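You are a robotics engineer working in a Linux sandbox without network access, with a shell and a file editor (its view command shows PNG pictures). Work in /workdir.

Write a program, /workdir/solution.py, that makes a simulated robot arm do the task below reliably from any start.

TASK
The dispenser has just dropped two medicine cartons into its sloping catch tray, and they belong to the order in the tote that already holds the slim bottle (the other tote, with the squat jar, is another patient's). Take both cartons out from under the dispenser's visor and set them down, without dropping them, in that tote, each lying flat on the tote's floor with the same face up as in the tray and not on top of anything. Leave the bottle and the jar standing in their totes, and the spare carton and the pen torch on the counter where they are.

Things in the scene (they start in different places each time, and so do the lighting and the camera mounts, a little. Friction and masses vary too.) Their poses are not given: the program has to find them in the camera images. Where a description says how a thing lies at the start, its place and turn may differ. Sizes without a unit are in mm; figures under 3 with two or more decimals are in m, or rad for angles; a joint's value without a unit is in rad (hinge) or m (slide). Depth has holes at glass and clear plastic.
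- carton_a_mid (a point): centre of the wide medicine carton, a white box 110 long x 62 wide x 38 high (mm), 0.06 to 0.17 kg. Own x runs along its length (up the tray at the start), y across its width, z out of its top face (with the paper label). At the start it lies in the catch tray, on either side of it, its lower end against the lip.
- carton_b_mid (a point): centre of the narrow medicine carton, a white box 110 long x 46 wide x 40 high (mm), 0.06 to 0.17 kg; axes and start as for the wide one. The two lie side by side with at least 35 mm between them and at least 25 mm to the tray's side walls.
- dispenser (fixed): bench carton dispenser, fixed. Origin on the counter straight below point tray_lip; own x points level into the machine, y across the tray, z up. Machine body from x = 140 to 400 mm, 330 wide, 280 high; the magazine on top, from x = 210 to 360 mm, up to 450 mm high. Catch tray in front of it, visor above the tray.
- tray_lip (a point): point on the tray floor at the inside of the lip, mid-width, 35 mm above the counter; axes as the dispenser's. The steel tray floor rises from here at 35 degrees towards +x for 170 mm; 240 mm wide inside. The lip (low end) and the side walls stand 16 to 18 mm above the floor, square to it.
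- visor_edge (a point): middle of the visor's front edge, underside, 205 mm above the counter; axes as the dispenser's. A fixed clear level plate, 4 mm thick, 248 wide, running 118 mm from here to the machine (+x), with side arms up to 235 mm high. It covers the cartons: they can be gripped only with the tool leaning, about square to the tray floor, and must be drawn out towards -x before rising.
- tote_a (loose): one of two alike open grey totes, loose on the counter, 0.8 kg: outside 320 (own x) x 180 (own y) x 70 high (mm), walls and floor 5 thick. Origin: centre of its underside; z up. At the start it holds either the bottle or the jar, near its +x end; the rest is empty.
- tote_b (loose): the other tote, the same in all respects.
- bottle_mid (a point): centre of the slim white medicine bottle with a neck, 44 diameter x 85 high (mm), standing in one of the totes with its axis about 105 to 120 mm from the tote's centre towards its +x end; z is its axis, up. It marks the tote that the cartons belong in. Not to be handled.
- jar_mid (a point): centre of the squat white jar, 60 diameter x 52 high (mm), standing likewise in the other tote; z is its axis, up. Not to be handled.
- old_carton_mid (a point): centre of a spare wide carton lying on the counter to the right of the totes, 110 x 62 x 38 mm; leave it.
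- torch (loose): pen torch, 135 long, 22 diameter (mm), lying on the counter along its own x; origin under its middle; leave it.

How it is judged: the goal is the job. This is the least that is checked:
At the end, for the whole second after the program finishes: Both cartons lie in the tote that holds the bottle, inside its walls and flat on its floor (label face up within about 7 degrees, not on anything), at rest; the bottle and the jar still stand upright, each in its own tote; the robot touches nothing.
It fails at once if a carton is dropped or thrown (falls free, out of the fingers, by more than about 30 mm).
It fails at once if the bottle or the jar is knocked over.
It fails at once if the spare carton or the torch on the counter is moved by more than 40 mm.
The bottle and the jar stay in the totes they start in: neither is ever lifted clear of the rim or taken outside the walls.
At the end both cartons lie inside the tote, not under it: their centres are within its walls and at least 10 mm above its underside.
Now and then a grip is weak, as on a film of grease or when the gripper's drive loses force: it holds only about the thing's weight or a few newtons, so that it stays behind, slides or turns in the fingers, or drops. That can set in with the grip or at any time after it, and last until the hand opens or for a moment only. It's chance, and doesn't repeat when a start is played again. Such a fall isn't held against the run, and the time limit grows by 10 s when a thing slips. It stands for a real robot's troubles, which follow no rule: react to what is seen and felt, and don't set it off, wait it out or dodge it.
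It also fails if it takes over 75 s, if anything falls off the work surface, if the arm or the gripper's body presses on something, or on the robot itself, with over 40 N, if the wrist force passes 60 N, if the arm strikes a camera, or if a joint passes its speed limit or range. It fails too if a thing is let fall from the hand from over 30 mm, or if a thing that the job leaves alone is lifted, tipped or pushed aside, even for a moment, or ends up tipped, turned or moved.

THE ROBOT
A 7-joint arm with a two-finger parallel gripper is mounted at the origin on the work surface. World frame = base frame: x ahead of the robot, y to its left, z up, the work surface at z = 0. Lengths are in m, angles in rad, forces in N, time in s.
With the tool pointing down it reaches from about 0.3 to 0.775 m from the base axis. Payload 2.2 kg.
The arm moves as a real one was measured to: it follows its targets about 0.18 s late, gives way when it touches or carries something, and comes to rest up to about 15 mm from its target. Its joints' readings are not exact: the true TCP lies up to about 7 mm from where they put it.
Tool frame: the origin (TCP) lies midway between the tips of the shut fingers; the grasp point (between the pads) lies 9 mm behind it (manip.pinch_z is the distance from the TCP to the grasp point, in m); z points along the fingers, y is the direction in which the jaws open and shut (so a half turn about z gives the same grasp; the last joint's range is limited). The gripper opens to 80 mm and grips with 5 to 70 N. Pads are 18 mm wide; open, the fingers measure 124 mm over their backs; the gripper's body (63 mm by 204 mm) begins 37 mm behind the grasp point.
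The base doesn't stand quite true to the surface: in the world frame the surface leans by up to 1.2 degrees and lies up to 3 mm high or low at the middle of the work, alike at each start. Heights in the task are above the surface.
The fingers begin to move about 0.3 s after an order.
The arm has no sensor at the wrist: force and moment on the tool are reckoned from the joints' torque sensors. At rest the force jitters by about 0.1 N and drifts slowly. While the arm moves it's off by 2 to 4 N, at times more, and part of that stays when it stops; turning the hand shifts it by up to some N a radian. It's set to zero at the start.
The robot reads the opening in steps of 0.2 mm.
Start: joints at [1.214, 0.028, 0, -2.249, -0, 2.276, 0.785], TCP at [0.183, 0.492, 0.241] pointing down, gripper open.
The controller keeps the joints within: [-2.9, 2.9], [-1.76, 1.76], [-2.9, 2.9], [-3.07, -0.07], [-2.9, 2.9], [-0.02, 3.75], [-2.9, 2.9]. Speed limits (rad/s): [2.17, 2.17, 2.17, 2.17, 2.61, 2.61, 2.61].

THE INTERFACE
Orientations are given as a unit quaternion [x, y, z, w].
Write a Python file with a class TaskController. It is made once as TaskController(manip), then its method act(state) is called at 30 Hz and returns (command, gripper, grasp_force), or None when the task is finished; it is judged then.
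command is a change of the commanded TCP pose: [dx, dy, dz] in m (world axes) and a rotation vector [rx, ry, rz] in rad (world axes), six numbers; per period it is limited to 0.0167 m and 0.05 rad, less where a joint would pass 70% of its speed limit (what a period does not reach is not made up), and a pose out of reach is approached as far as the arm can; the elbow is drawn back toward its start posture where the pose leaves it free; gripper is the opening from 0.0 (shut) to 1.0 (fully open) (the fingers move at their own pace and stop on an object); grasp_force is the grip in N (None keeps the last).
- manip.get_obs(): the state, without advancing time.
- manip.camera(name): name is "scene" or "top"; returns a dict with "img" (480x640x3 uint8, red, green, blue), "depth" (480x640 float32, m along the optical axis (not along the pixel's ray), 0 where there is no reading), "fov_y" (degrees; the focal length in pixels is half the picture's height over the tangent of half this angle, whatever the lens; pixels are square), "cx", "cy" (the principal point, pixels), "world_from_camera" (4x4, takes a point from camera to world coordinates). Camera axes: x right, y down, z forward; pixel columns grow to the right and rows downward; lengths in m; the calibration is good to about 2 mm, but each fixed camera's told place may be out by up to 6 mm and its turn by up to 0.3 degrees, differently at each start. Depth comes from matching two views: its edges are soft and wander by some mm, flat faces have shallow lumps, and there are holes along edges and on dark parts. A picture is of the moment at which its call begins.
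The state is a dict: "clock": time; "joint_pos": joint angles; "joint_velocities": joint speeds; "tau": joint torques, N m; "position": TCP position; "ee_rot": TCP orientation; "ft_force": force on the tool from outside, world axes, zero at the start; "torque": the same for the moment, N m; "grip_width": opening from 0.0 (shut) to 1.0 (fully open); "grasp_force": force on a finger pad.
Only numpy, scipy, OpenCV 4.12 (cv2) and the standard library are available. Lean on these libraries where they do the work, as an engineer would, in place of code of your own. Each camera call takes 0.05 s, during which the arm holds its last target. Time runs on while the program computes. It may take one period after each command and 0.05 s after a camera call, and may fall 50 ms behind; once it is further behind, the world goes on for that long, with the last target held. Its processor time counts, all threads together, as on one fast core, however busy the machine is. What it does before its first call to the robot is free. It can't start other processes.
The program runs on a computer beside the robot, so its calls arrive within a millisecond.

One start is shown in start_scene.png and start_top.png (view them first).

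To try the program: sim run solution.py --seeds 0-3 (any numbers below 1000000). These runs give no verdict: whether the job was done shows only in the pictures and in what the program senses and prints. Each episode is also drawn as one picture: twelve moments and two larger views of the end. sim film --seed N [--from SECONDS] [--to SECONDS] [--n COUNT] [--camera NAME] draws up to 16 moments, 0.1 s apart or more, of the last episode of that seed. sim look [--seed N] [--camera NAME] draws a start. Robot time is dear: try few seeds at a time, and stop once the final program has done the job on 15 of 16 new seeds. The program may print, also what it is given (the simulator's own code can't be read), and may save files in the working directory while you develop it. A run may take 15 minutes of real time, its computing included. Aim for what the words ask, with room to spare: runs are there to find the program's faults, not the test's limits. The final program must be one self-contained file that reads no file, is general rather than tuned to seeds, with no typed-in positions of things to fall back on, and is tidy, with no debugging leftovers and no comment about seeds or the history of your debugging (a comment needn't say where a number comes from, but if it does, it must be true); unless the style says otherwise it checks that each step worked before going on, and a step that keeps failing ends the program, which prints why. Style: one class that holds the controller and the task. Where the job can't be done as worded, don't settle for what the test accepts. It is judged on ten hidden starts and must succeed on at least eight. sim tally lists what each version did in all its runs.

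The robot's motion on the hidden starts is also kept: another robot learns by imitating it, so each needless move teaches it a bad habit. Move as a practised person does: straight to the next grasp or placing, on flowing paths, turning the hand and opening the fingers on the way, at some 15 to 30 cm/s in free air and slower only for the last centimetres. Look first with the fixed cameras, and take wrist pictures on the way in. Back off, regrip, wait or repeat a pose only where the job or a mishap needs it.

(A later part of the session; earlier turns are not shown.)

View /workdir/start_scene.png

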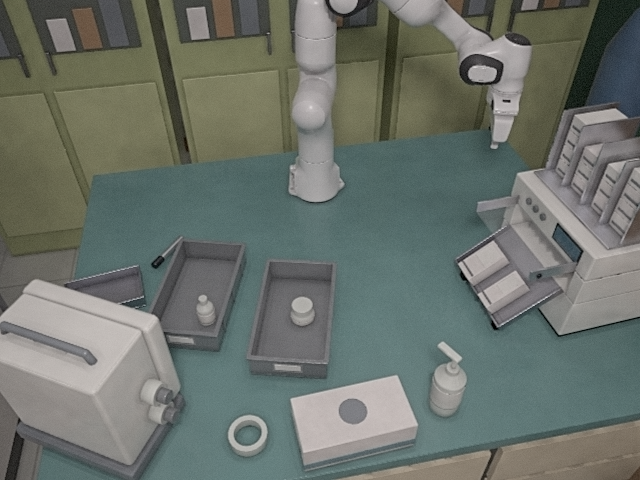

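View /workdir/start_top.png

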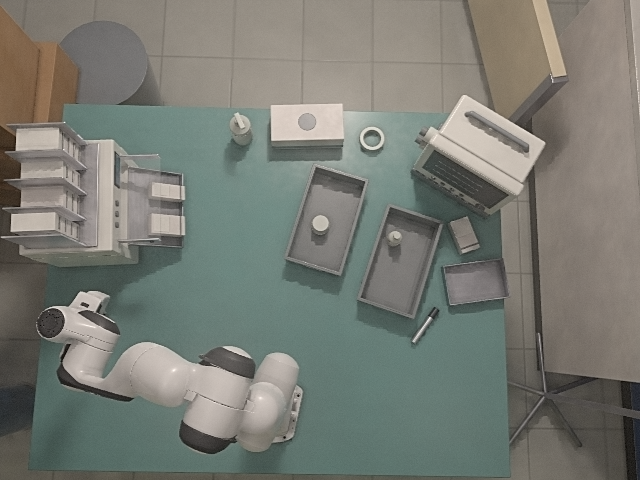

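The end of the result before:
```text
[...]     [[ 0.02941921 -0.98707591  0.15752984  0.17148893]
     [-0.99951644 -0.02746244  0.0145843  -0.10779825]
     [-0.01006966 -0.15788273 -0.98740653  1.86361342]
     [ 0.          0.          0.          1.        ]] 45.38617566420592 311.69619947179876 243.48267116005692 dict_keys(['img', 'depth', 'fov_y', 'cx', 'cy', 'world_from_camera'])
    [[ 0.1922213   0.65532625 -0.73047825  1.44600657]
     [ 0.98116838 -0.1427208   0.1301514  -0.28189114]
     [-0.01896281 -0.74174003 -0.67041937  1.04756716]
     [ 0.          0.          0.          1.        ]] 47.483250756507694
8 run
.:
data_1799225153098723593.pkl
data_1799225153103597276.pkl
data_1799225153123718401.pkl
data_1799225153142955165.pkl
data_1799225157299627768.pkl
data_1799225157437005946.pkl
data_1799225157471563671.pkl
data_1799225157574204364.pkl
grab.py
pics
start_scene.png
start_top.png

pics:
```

```bash
cd /workdir; mkdir -p data; cat > ren.py <<'E'
import glob,pickle,numpy as np,os,cv2
xs=[0.19212984,0.17490357,0.18640246,0.19944265,0.17600396,0.1847383,0.211933715,0.17148893]
for f in glob.glob('data_*.pkl'):
    d=pickle.load(open(f,'rb')); i=np.argmin(abs(np.array(xs)-d['top']['world_from_camera'][0,3]))
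    os.rename(f,f'data/{i}.pkl')
D=[pickle.load(open(f'data/{i}.pkl','rb')) for i in range(8)]
for n in('top','scene'):
    cv2.imwrite(f'pics/all_{n}.png',np.vstack([np.hstack([D[3*r+c if 3*r+c<8 else 0][n]['img'][...,::-1] for c in range(3)]) for r in range(3)]))
E
python3 ren.py
```

View /workdir/pics/all_top.png

View /workdir/pics/all_scene.png

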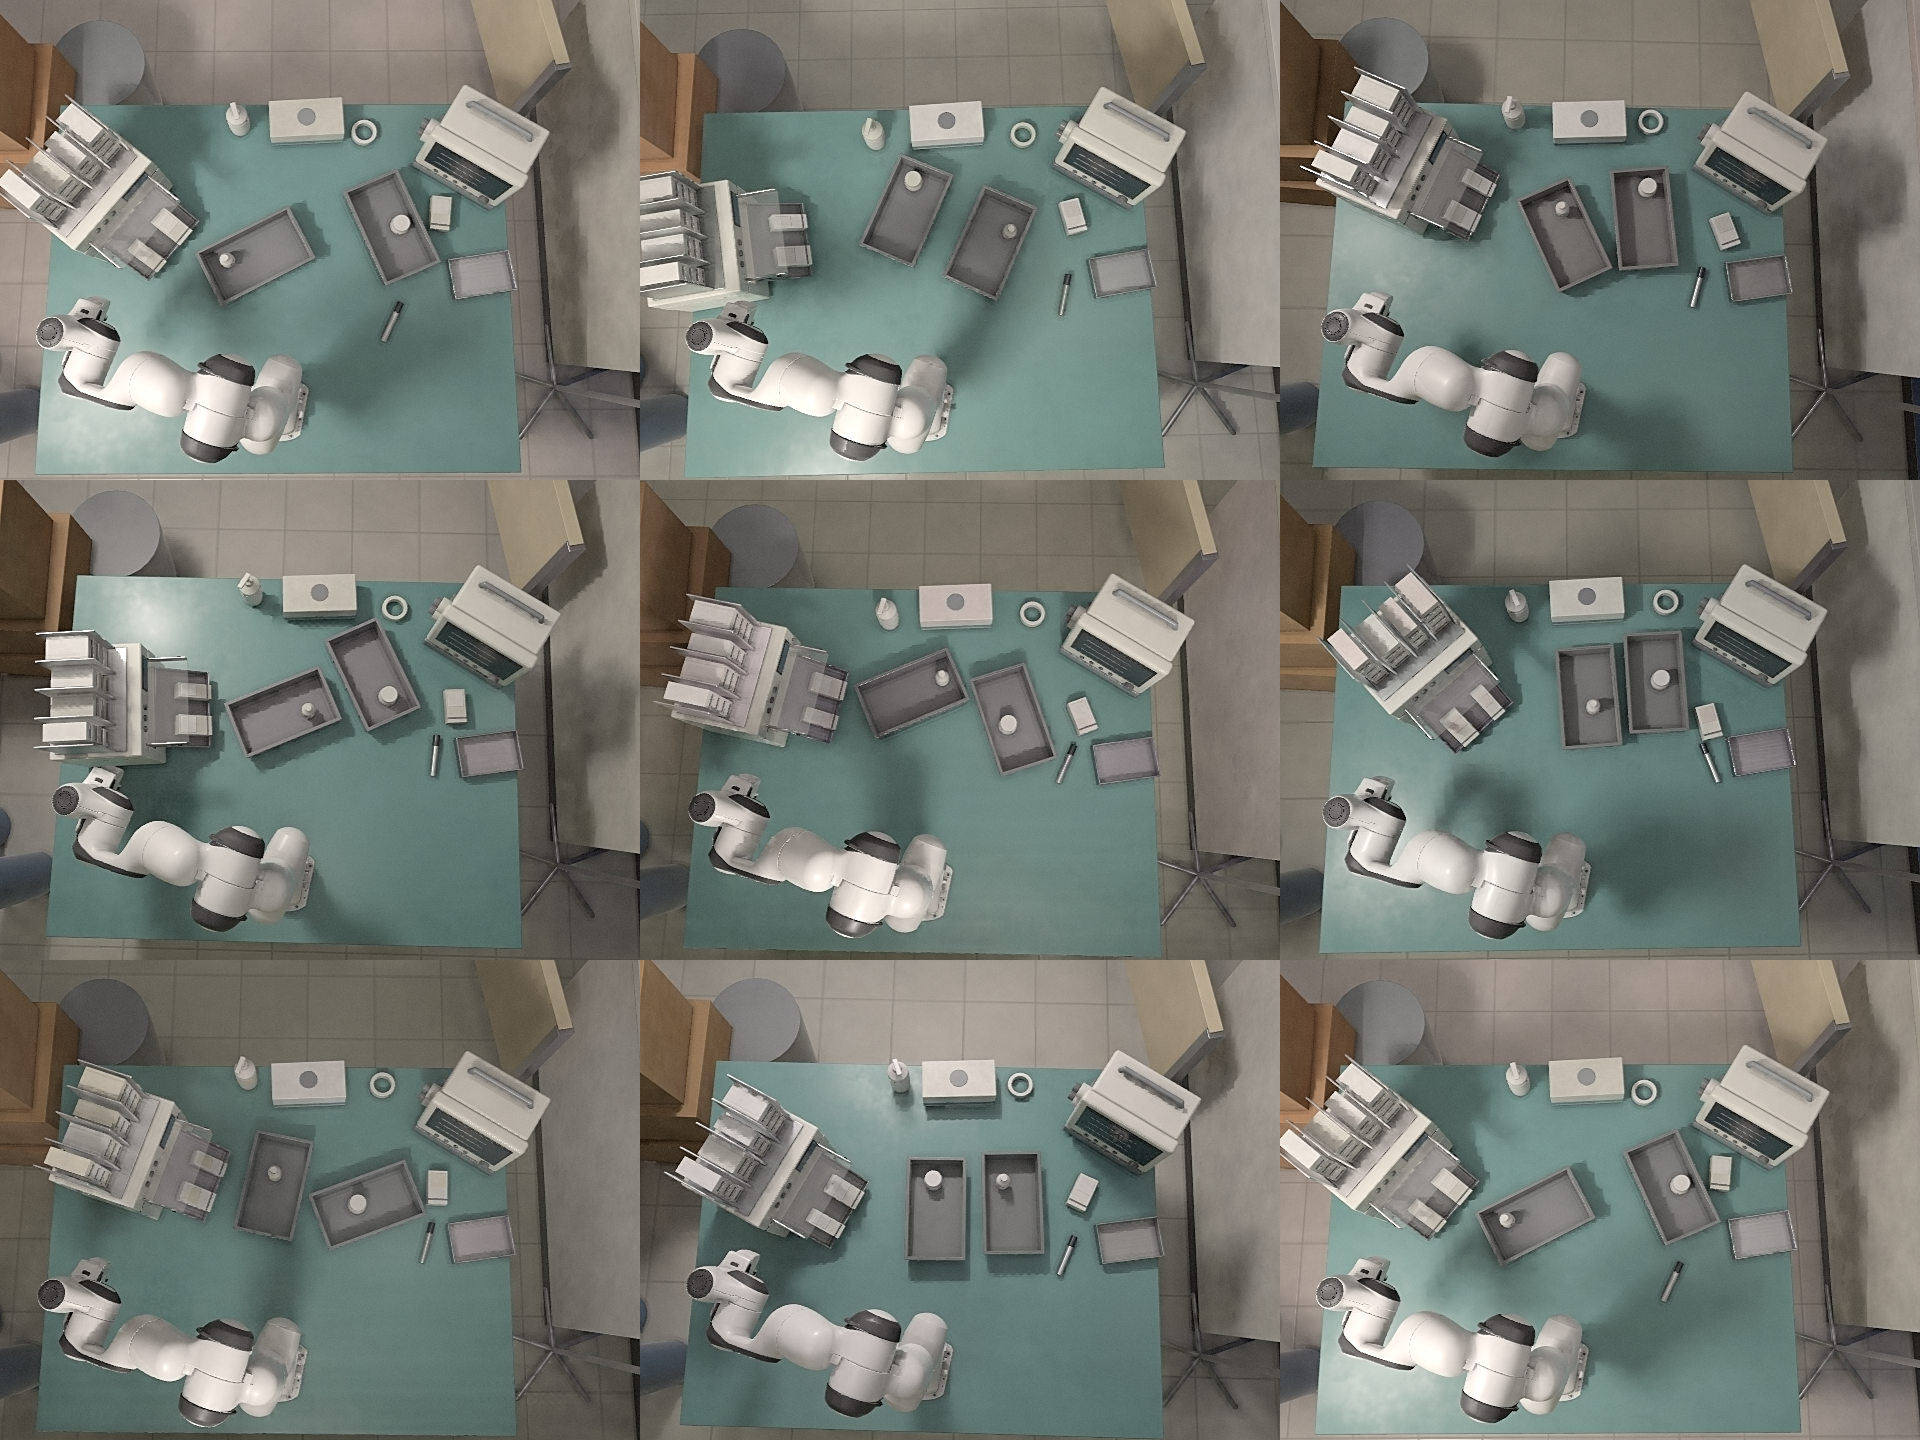

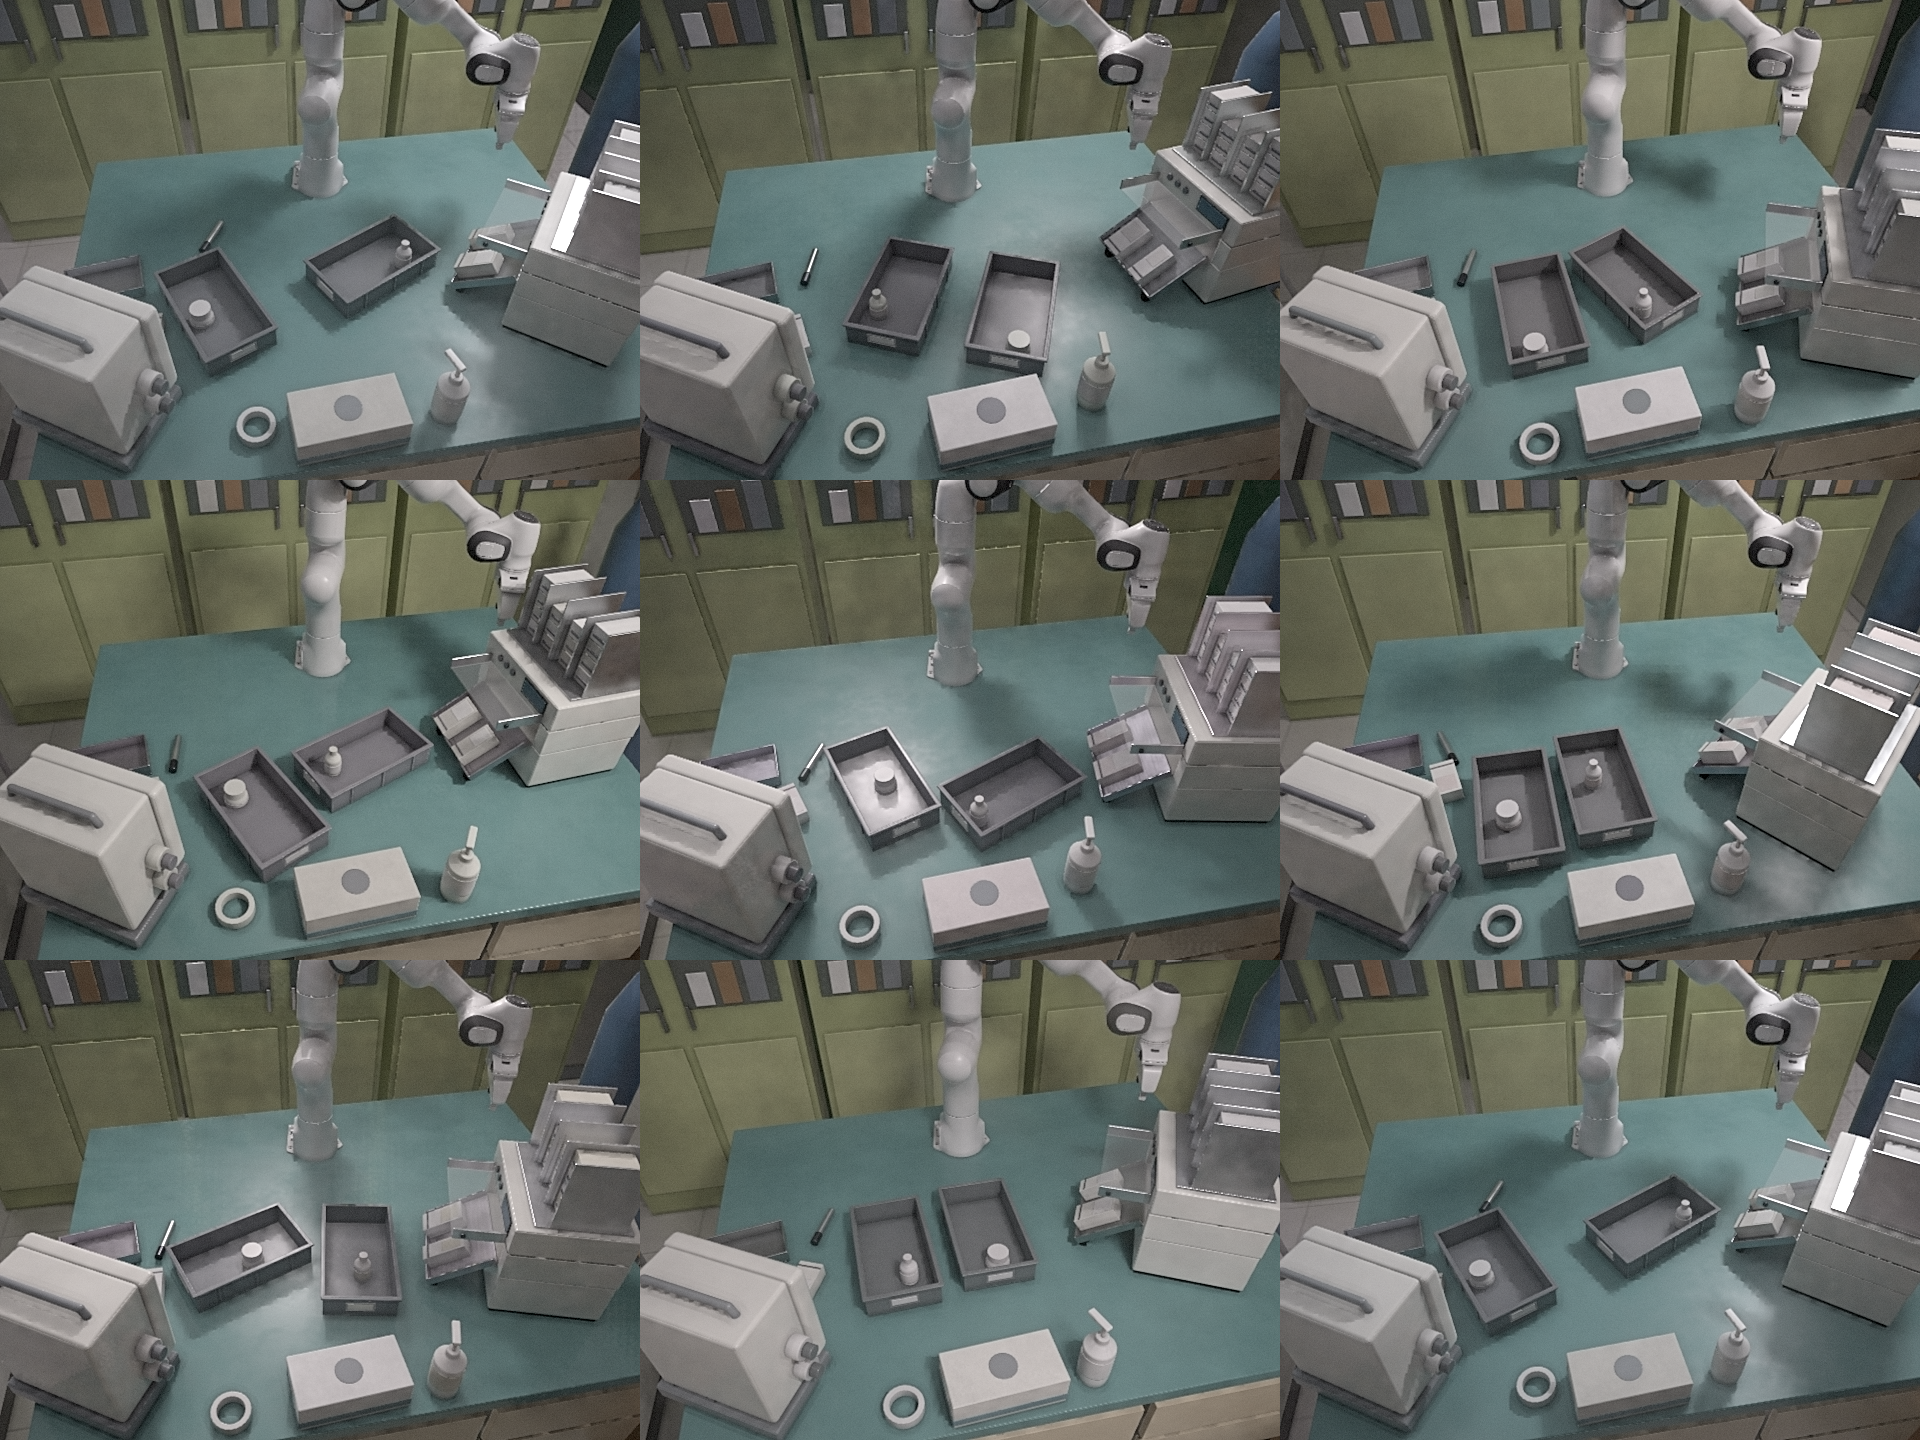

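```bash
cd /workdir; cat > v.py <<'E'
import pickle,numpy as np,cv2
D=[pickle.load(open(f'data/{i}.pkl','rb')) for i in range(8)]
def cloud(c):
    f=240/np.tan(np.radians(c['fov_y'])/2); v,u=np.mgrid[:480,:640]; z=c['depth']
    P=np.stack([(u-c['cx'])/f*z,(v-c['cy'])/f*z,z],-1); T=c['world_from_camera']
    return P@T[:3,:3].T+T[:3,3], z>0
def hm(c,lo=-0.01,hi=0.2):
    P,ok=cloud(c); h=cv2.applyColorMap((np.clip((P[...,2]-lo)/(hi-lo),0,1)*255).astype(np.uint8),cv2.COLORMAP_TURBO); h[~ok]=0; return h
if __name__=='__main__':
  rows=[]
  for i in (0,1,5):
    c=D[i]['top']; s=np.s_[130:320,70:460]
    rows.append(np.hstack([c['img'][...,::-1][s],hm(c)[s]]))
  cv2.imwrite('pics/a.png',cv2.resize(np.vstack(rows),None,fx=2.5,fy=2.5,interpolation=cv2.INTER_NEAREST))
  rows=[]
  for i in (0,1,5):
    c=D[i]['scene']; s=np.s_[170:380,170:580]
    rows.append(np.hstack([c['img'][...,::-1][s],hm(c)[s]]))
  cv2.imwrite('pics/b.png',cv2.resize(np.vstack(rows),None,fx=2.4,fy=2.4,interpolation=cv2.INTER_NEAREST))
  for d in D:
    for n in('top','scene'):
        P,ok=cloud(d[n]); m=ok&(abs(P[...,2])<0.025)&(P[...,0]>0.1)&(P[...,0]<0.8)&(abs(P[...,1])<0.5)
        Q=P[m]
        for k in range(5):
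            A=np.c_[Q[:,:2]-[.5,0],np.ones(len(Q))]; co=np.linalg.lstsq(A,Q[:,2],rcond=None)[0]; r=Q[:,2]-A@co; Q=Q[abs(r)<2.5*r.std()]
        dd=(d[n]['depth']-d[n+'2']['depth'])[m&(d[n+'2']['depth']>0)]
        print(n,co.round(4),r.std().round(4),dd.std())
E
python3 v.py
```

View /workdir/pics/a.png

View /workdir/pics/b.png

```text
top [-0.0089  0.003  -0.0044] 0.0064 0.008023566
scene [-0.0178  0.0057  0.008 ] 0.0037 0.005705398
top [-0.0107  0.008  -0.0075] 0.0067 0.00830364
scene [-0.0098  0.0059 -0.0094] 0.0039 0.0062331166
top [-0.0085  0.0016  0.011 ] 0.0062 0.0076878117
scene [-0.0127  0.0066 -0.0037] 0.0041 0.0063043893
top [-0.0115 -0.0006  0.0034] 0.0066 0.007979992
scene [-0.0089 -0.0005 -0.0023] 0.004 0.0059562875
top [-0.0098  0.0026 -0.0086] 0.0066 0.008187807
scene [-0.0157  0.0036  0.0033] 0.0041 0.0060809623
top [-0.0112  0.0009  0.003 ] 0.0065 0.007955305
scene [-0.0107 -0.0019  0.0015] 0.0042 0.006005815
top [-0.0056 -0.0027  0.003 ] 0.0065 0.008048246
scene [-0.0103  0.0031 -0.0033] 0.0043 0.0061812163
top [-0.0086  0.0004 -0.0084] 0.0066 0.0080566695
scene [-0.0191  0.0042 -0.0027] 0.0038 0.0058700084
```

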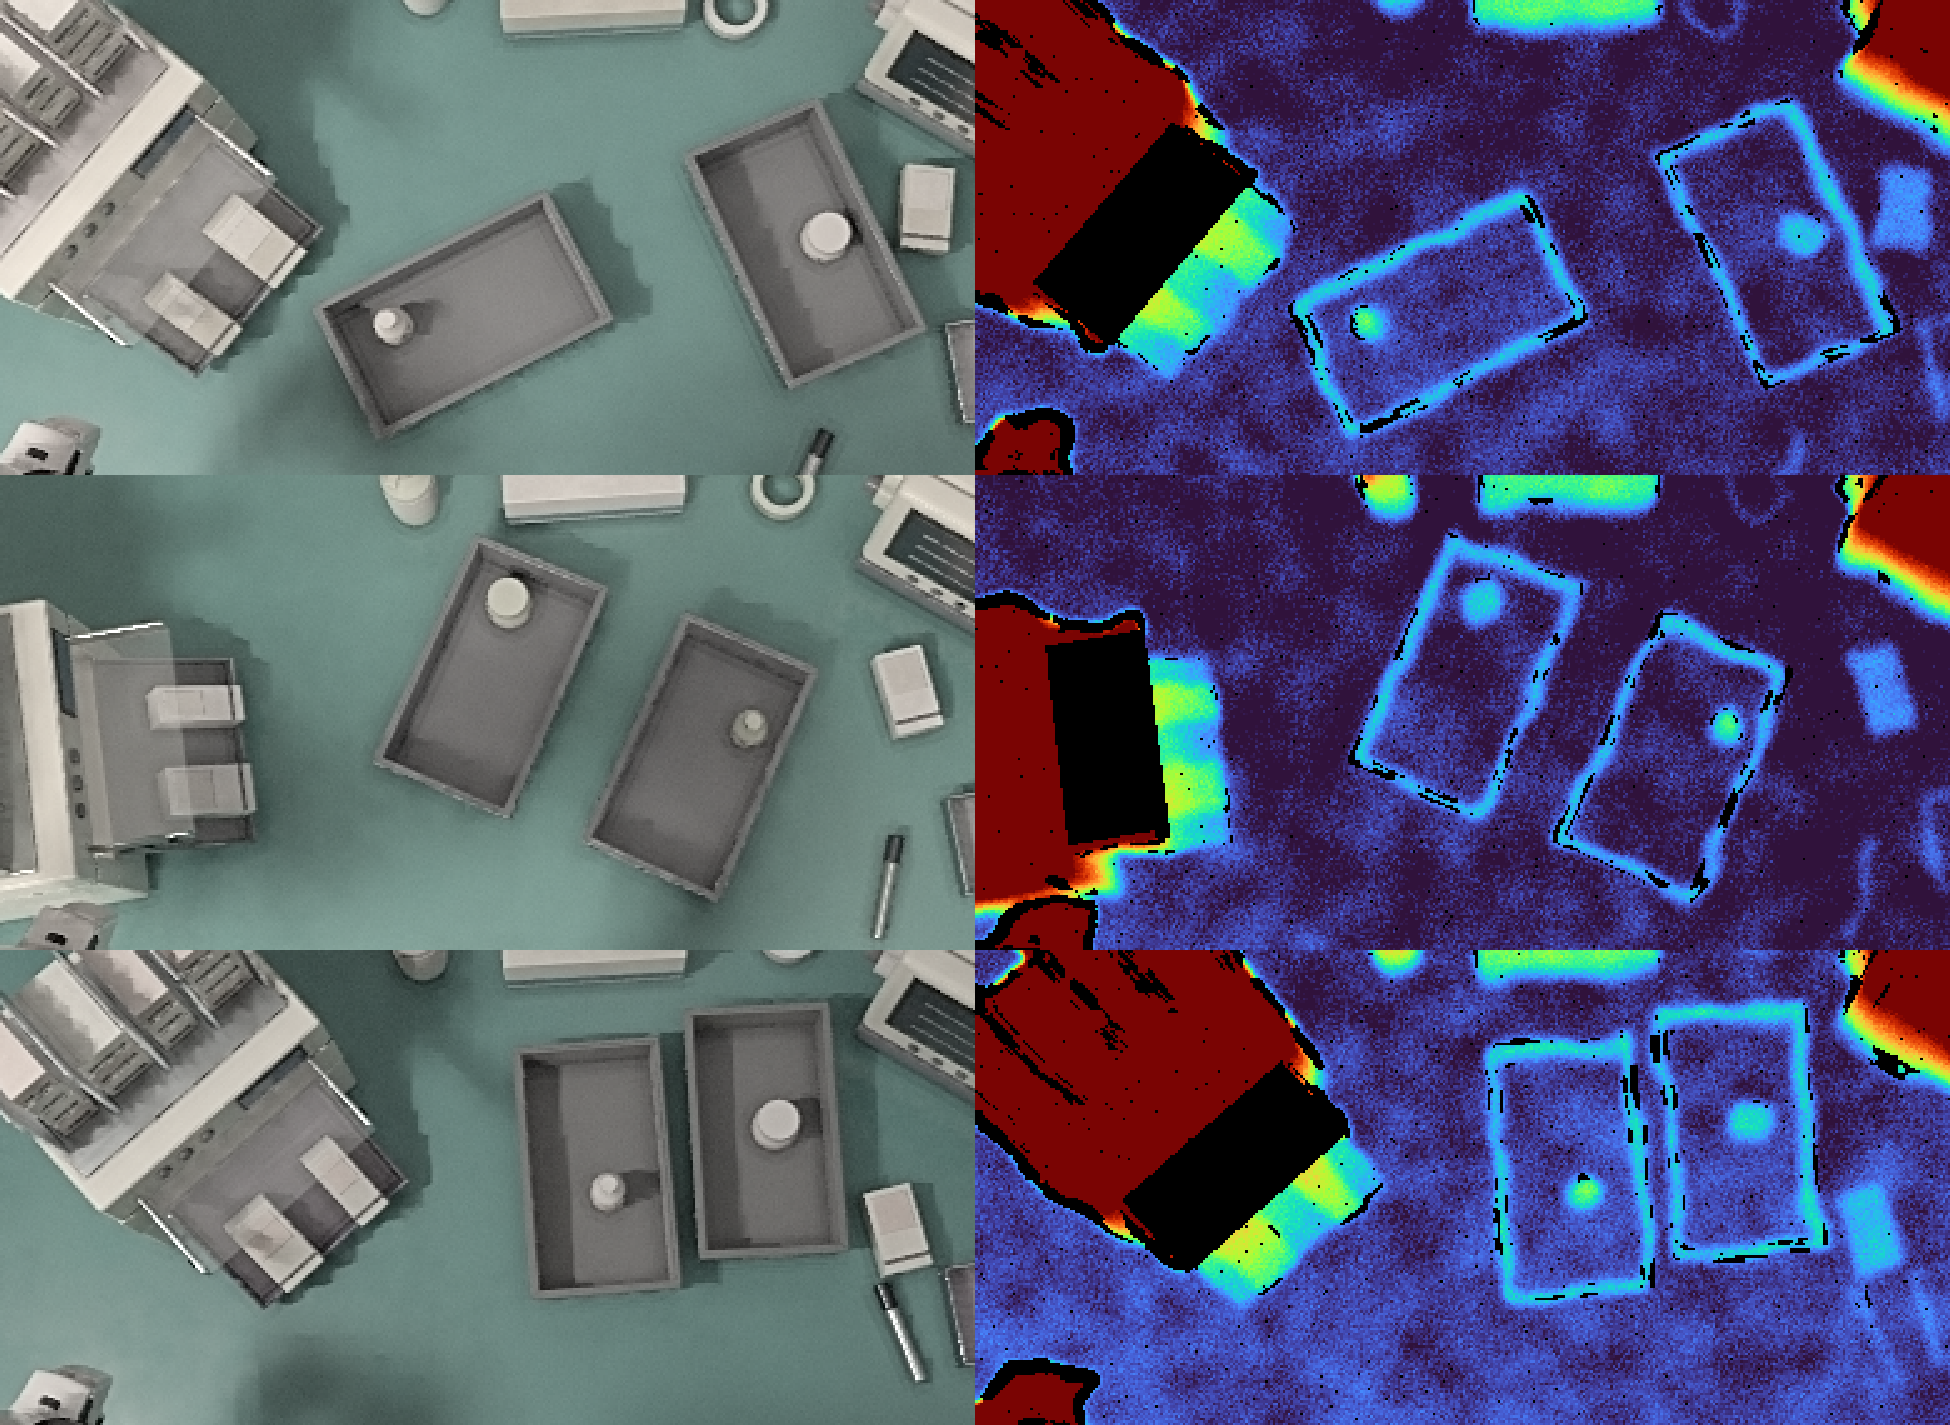

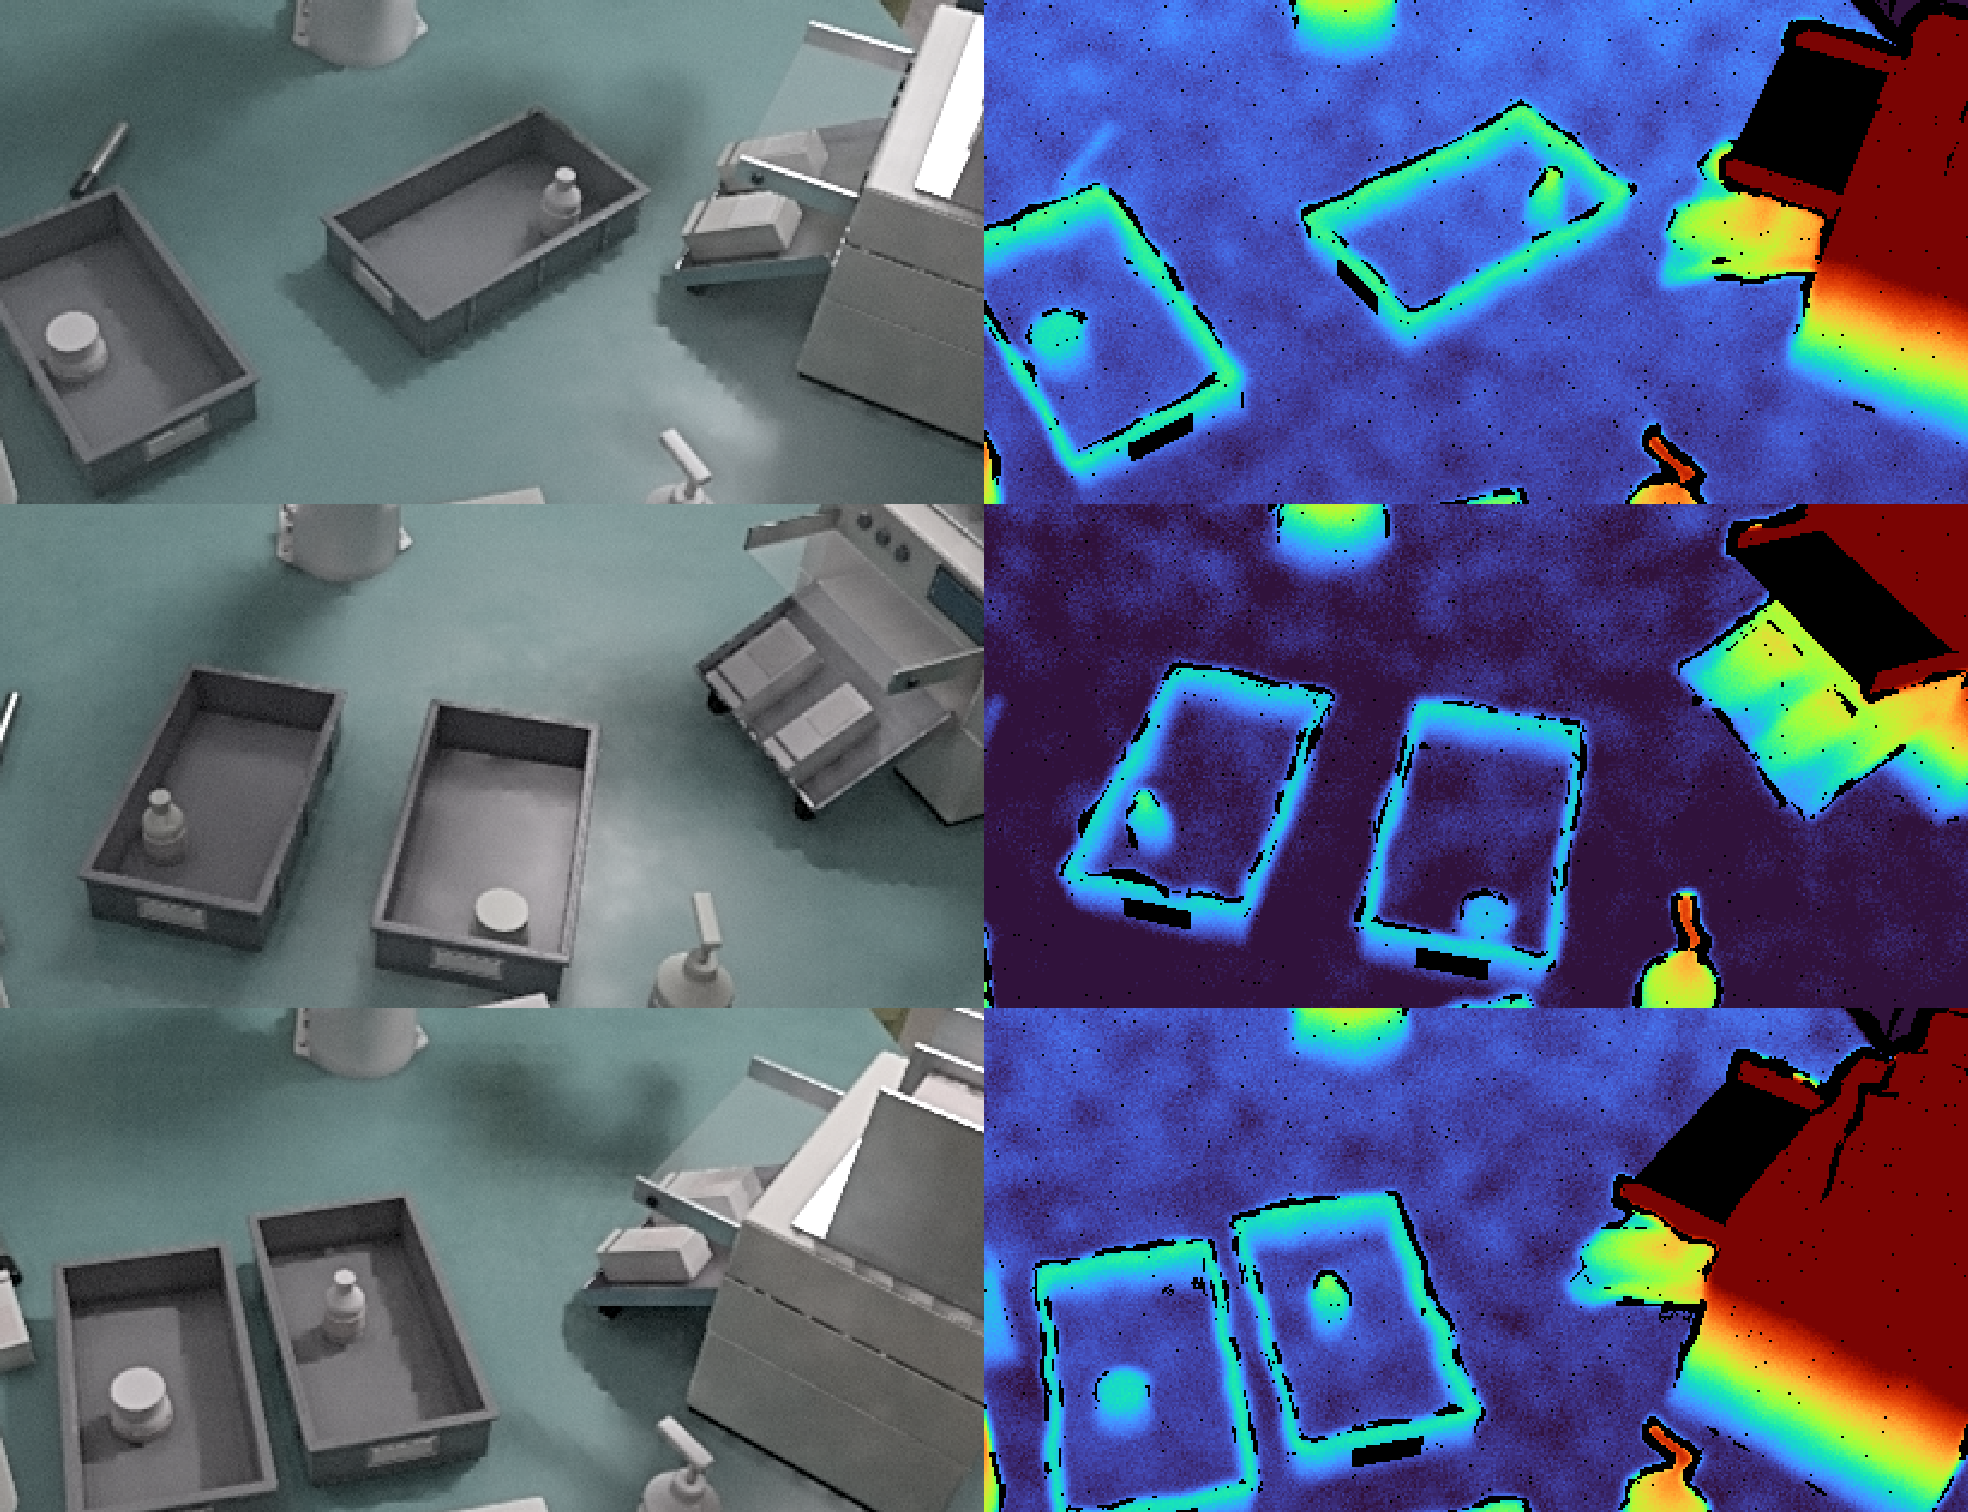

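```bash
cd /workdir; cat > v2.py <<'E'
from v import *
def proj(c,P):
    f=240/np.tan(np.radians(c['fov_y'])/2);T=c['world_from_camera'];Q=(P-T[:3,3])@T[:3,:3]
    return Q[...,:2]/Q[...,2:]*f+[c['cx'],c['cy']]
def back(c,uv,z):
    f=240/np.tan(np.radians(c['fov_y'])/2);T=c['world_from_camera']
    r=np.c_[(uv-[c['cx'],c['cy']])/f,np.ones(len(uv))]@T[:3,:3].T
    return T[:3,3]+r*((z-T[2,3])/r[:,2])[:,None]
def disp(d):
    c=d['top']; h=cv2.morphologyEx((c['depth']==0).astype(np.uint8),cv2.MORPH_OPEN,np.ones((9,9)))
    n,l,st,_=cv2.connectedComponentsWithStats(h); out=[]
    for k in range(1,n):
        v,u=np.nonzero(l==k); P=back(c,np.c_[u,v],.209); r=cv2.minAreaRect(P[:,:2].astype(np.float32)); out.append((abs(max(r[1])-.248)+abs(min(r[1])-.118),r))
    e,r=min(out); print(n,r)
    a=np.radians(r[2])+(0 if r[1][0]<r[1][1] else np.pi/2)
    if np.sin(a)<0:a+=np.pi
    x=np.array([np.cos(a),np.sin(a),0]); o=np.r_[r[0],0]-x*.081
    return o,x
if __name__=='__main__':
  rows=[[],[],[]]
  for d in D:
    o,x=disp(d); z=np.array([0,0,1.]);y=np.cross(z,x); s,cc=np.sin(np.radians(35)),np.cos(np.radians(35)); u=x*cc+z*s;n=z*cc-x*s
    print(o,np.degrees(np.arctan2(x[1],x[0])))
    U,Y=np.mgrid[180:-60:-.7,160:-160:-.7]/1000
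    P=o+z*.035+U[...,None]*u+Y[...,None]*y+n*.039
    ims=[]
    for nm in('top','scene'):
        uv=proj(d[nm],P).astype(np.float32); ims.append(cv2.remap(d[nm]['img'][...,::-1],uv,None,cv2.INTER_CUBIC))
    rows[0].append(np.vstack(ims))
  cv2.imwrite('pics/a.png',np.vstack([np.hstack(rows[0][:4]),np.hstack(rows[0][4:])]))
E
python3 v2.py
```

View /workdir/pics/a.png

```text
6 ((0.5049295425415039, 0.4072820842266083), (0.12017633020877838, 0.2585424780845642), 50.80207824707031)
[0.45373745 0.34450972 0.        ] 50.80207824707031
10 ((0.4746161103248596, 0.4724004864692688), (0.24278512597084045, 0.11989039927721024), 8.519046783447266)
[0.4866153  0.39229419 0.        ] 98.51904678344727
5 ((0.6212025284767151, 0.3340221047401428), (0.12193897366523743, 0.24587929248809814), 67.12785339355469)
[0.58971977 0.25939077 0.        ] 67.12785339355469
8 ((0.4786045253276825, 0.3451431095600128), (0.24410685896873474, 0.11854363232851028), 3.4698920249938965)
[0.48350697 0.2642916  0.        ] 93.4698920249939
12 ((0.5355089902877808, 0.37158313393592834), (0.11939893662929535, 0.24705658853054047), 78.20458221435547)
[0.51895115 0.29229355 0.        ] 78.20458221435547
5 ((0.5177622437477112, 0.30441799759864807), (0.12143038213253021, 0.2710379958152771), 41.84716796875)
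[0.45742315 0.25037918 0.        ] 41.84716796875001
7 ((0.5502423048019409, 0.284103125333786), (0.11911927163600922, 0.25216084718704224), 71.71871948242188)
[0.52483404 0.20719136 0.        ] 71.71871948242188
8 ((0.46016407012939453, 0.3269463777542114), (0.12093474715948105, 0.26608556509017944), 62.74128341674805)
[0.42306533 0.25494163 0.        ] 62.74128341674804
```

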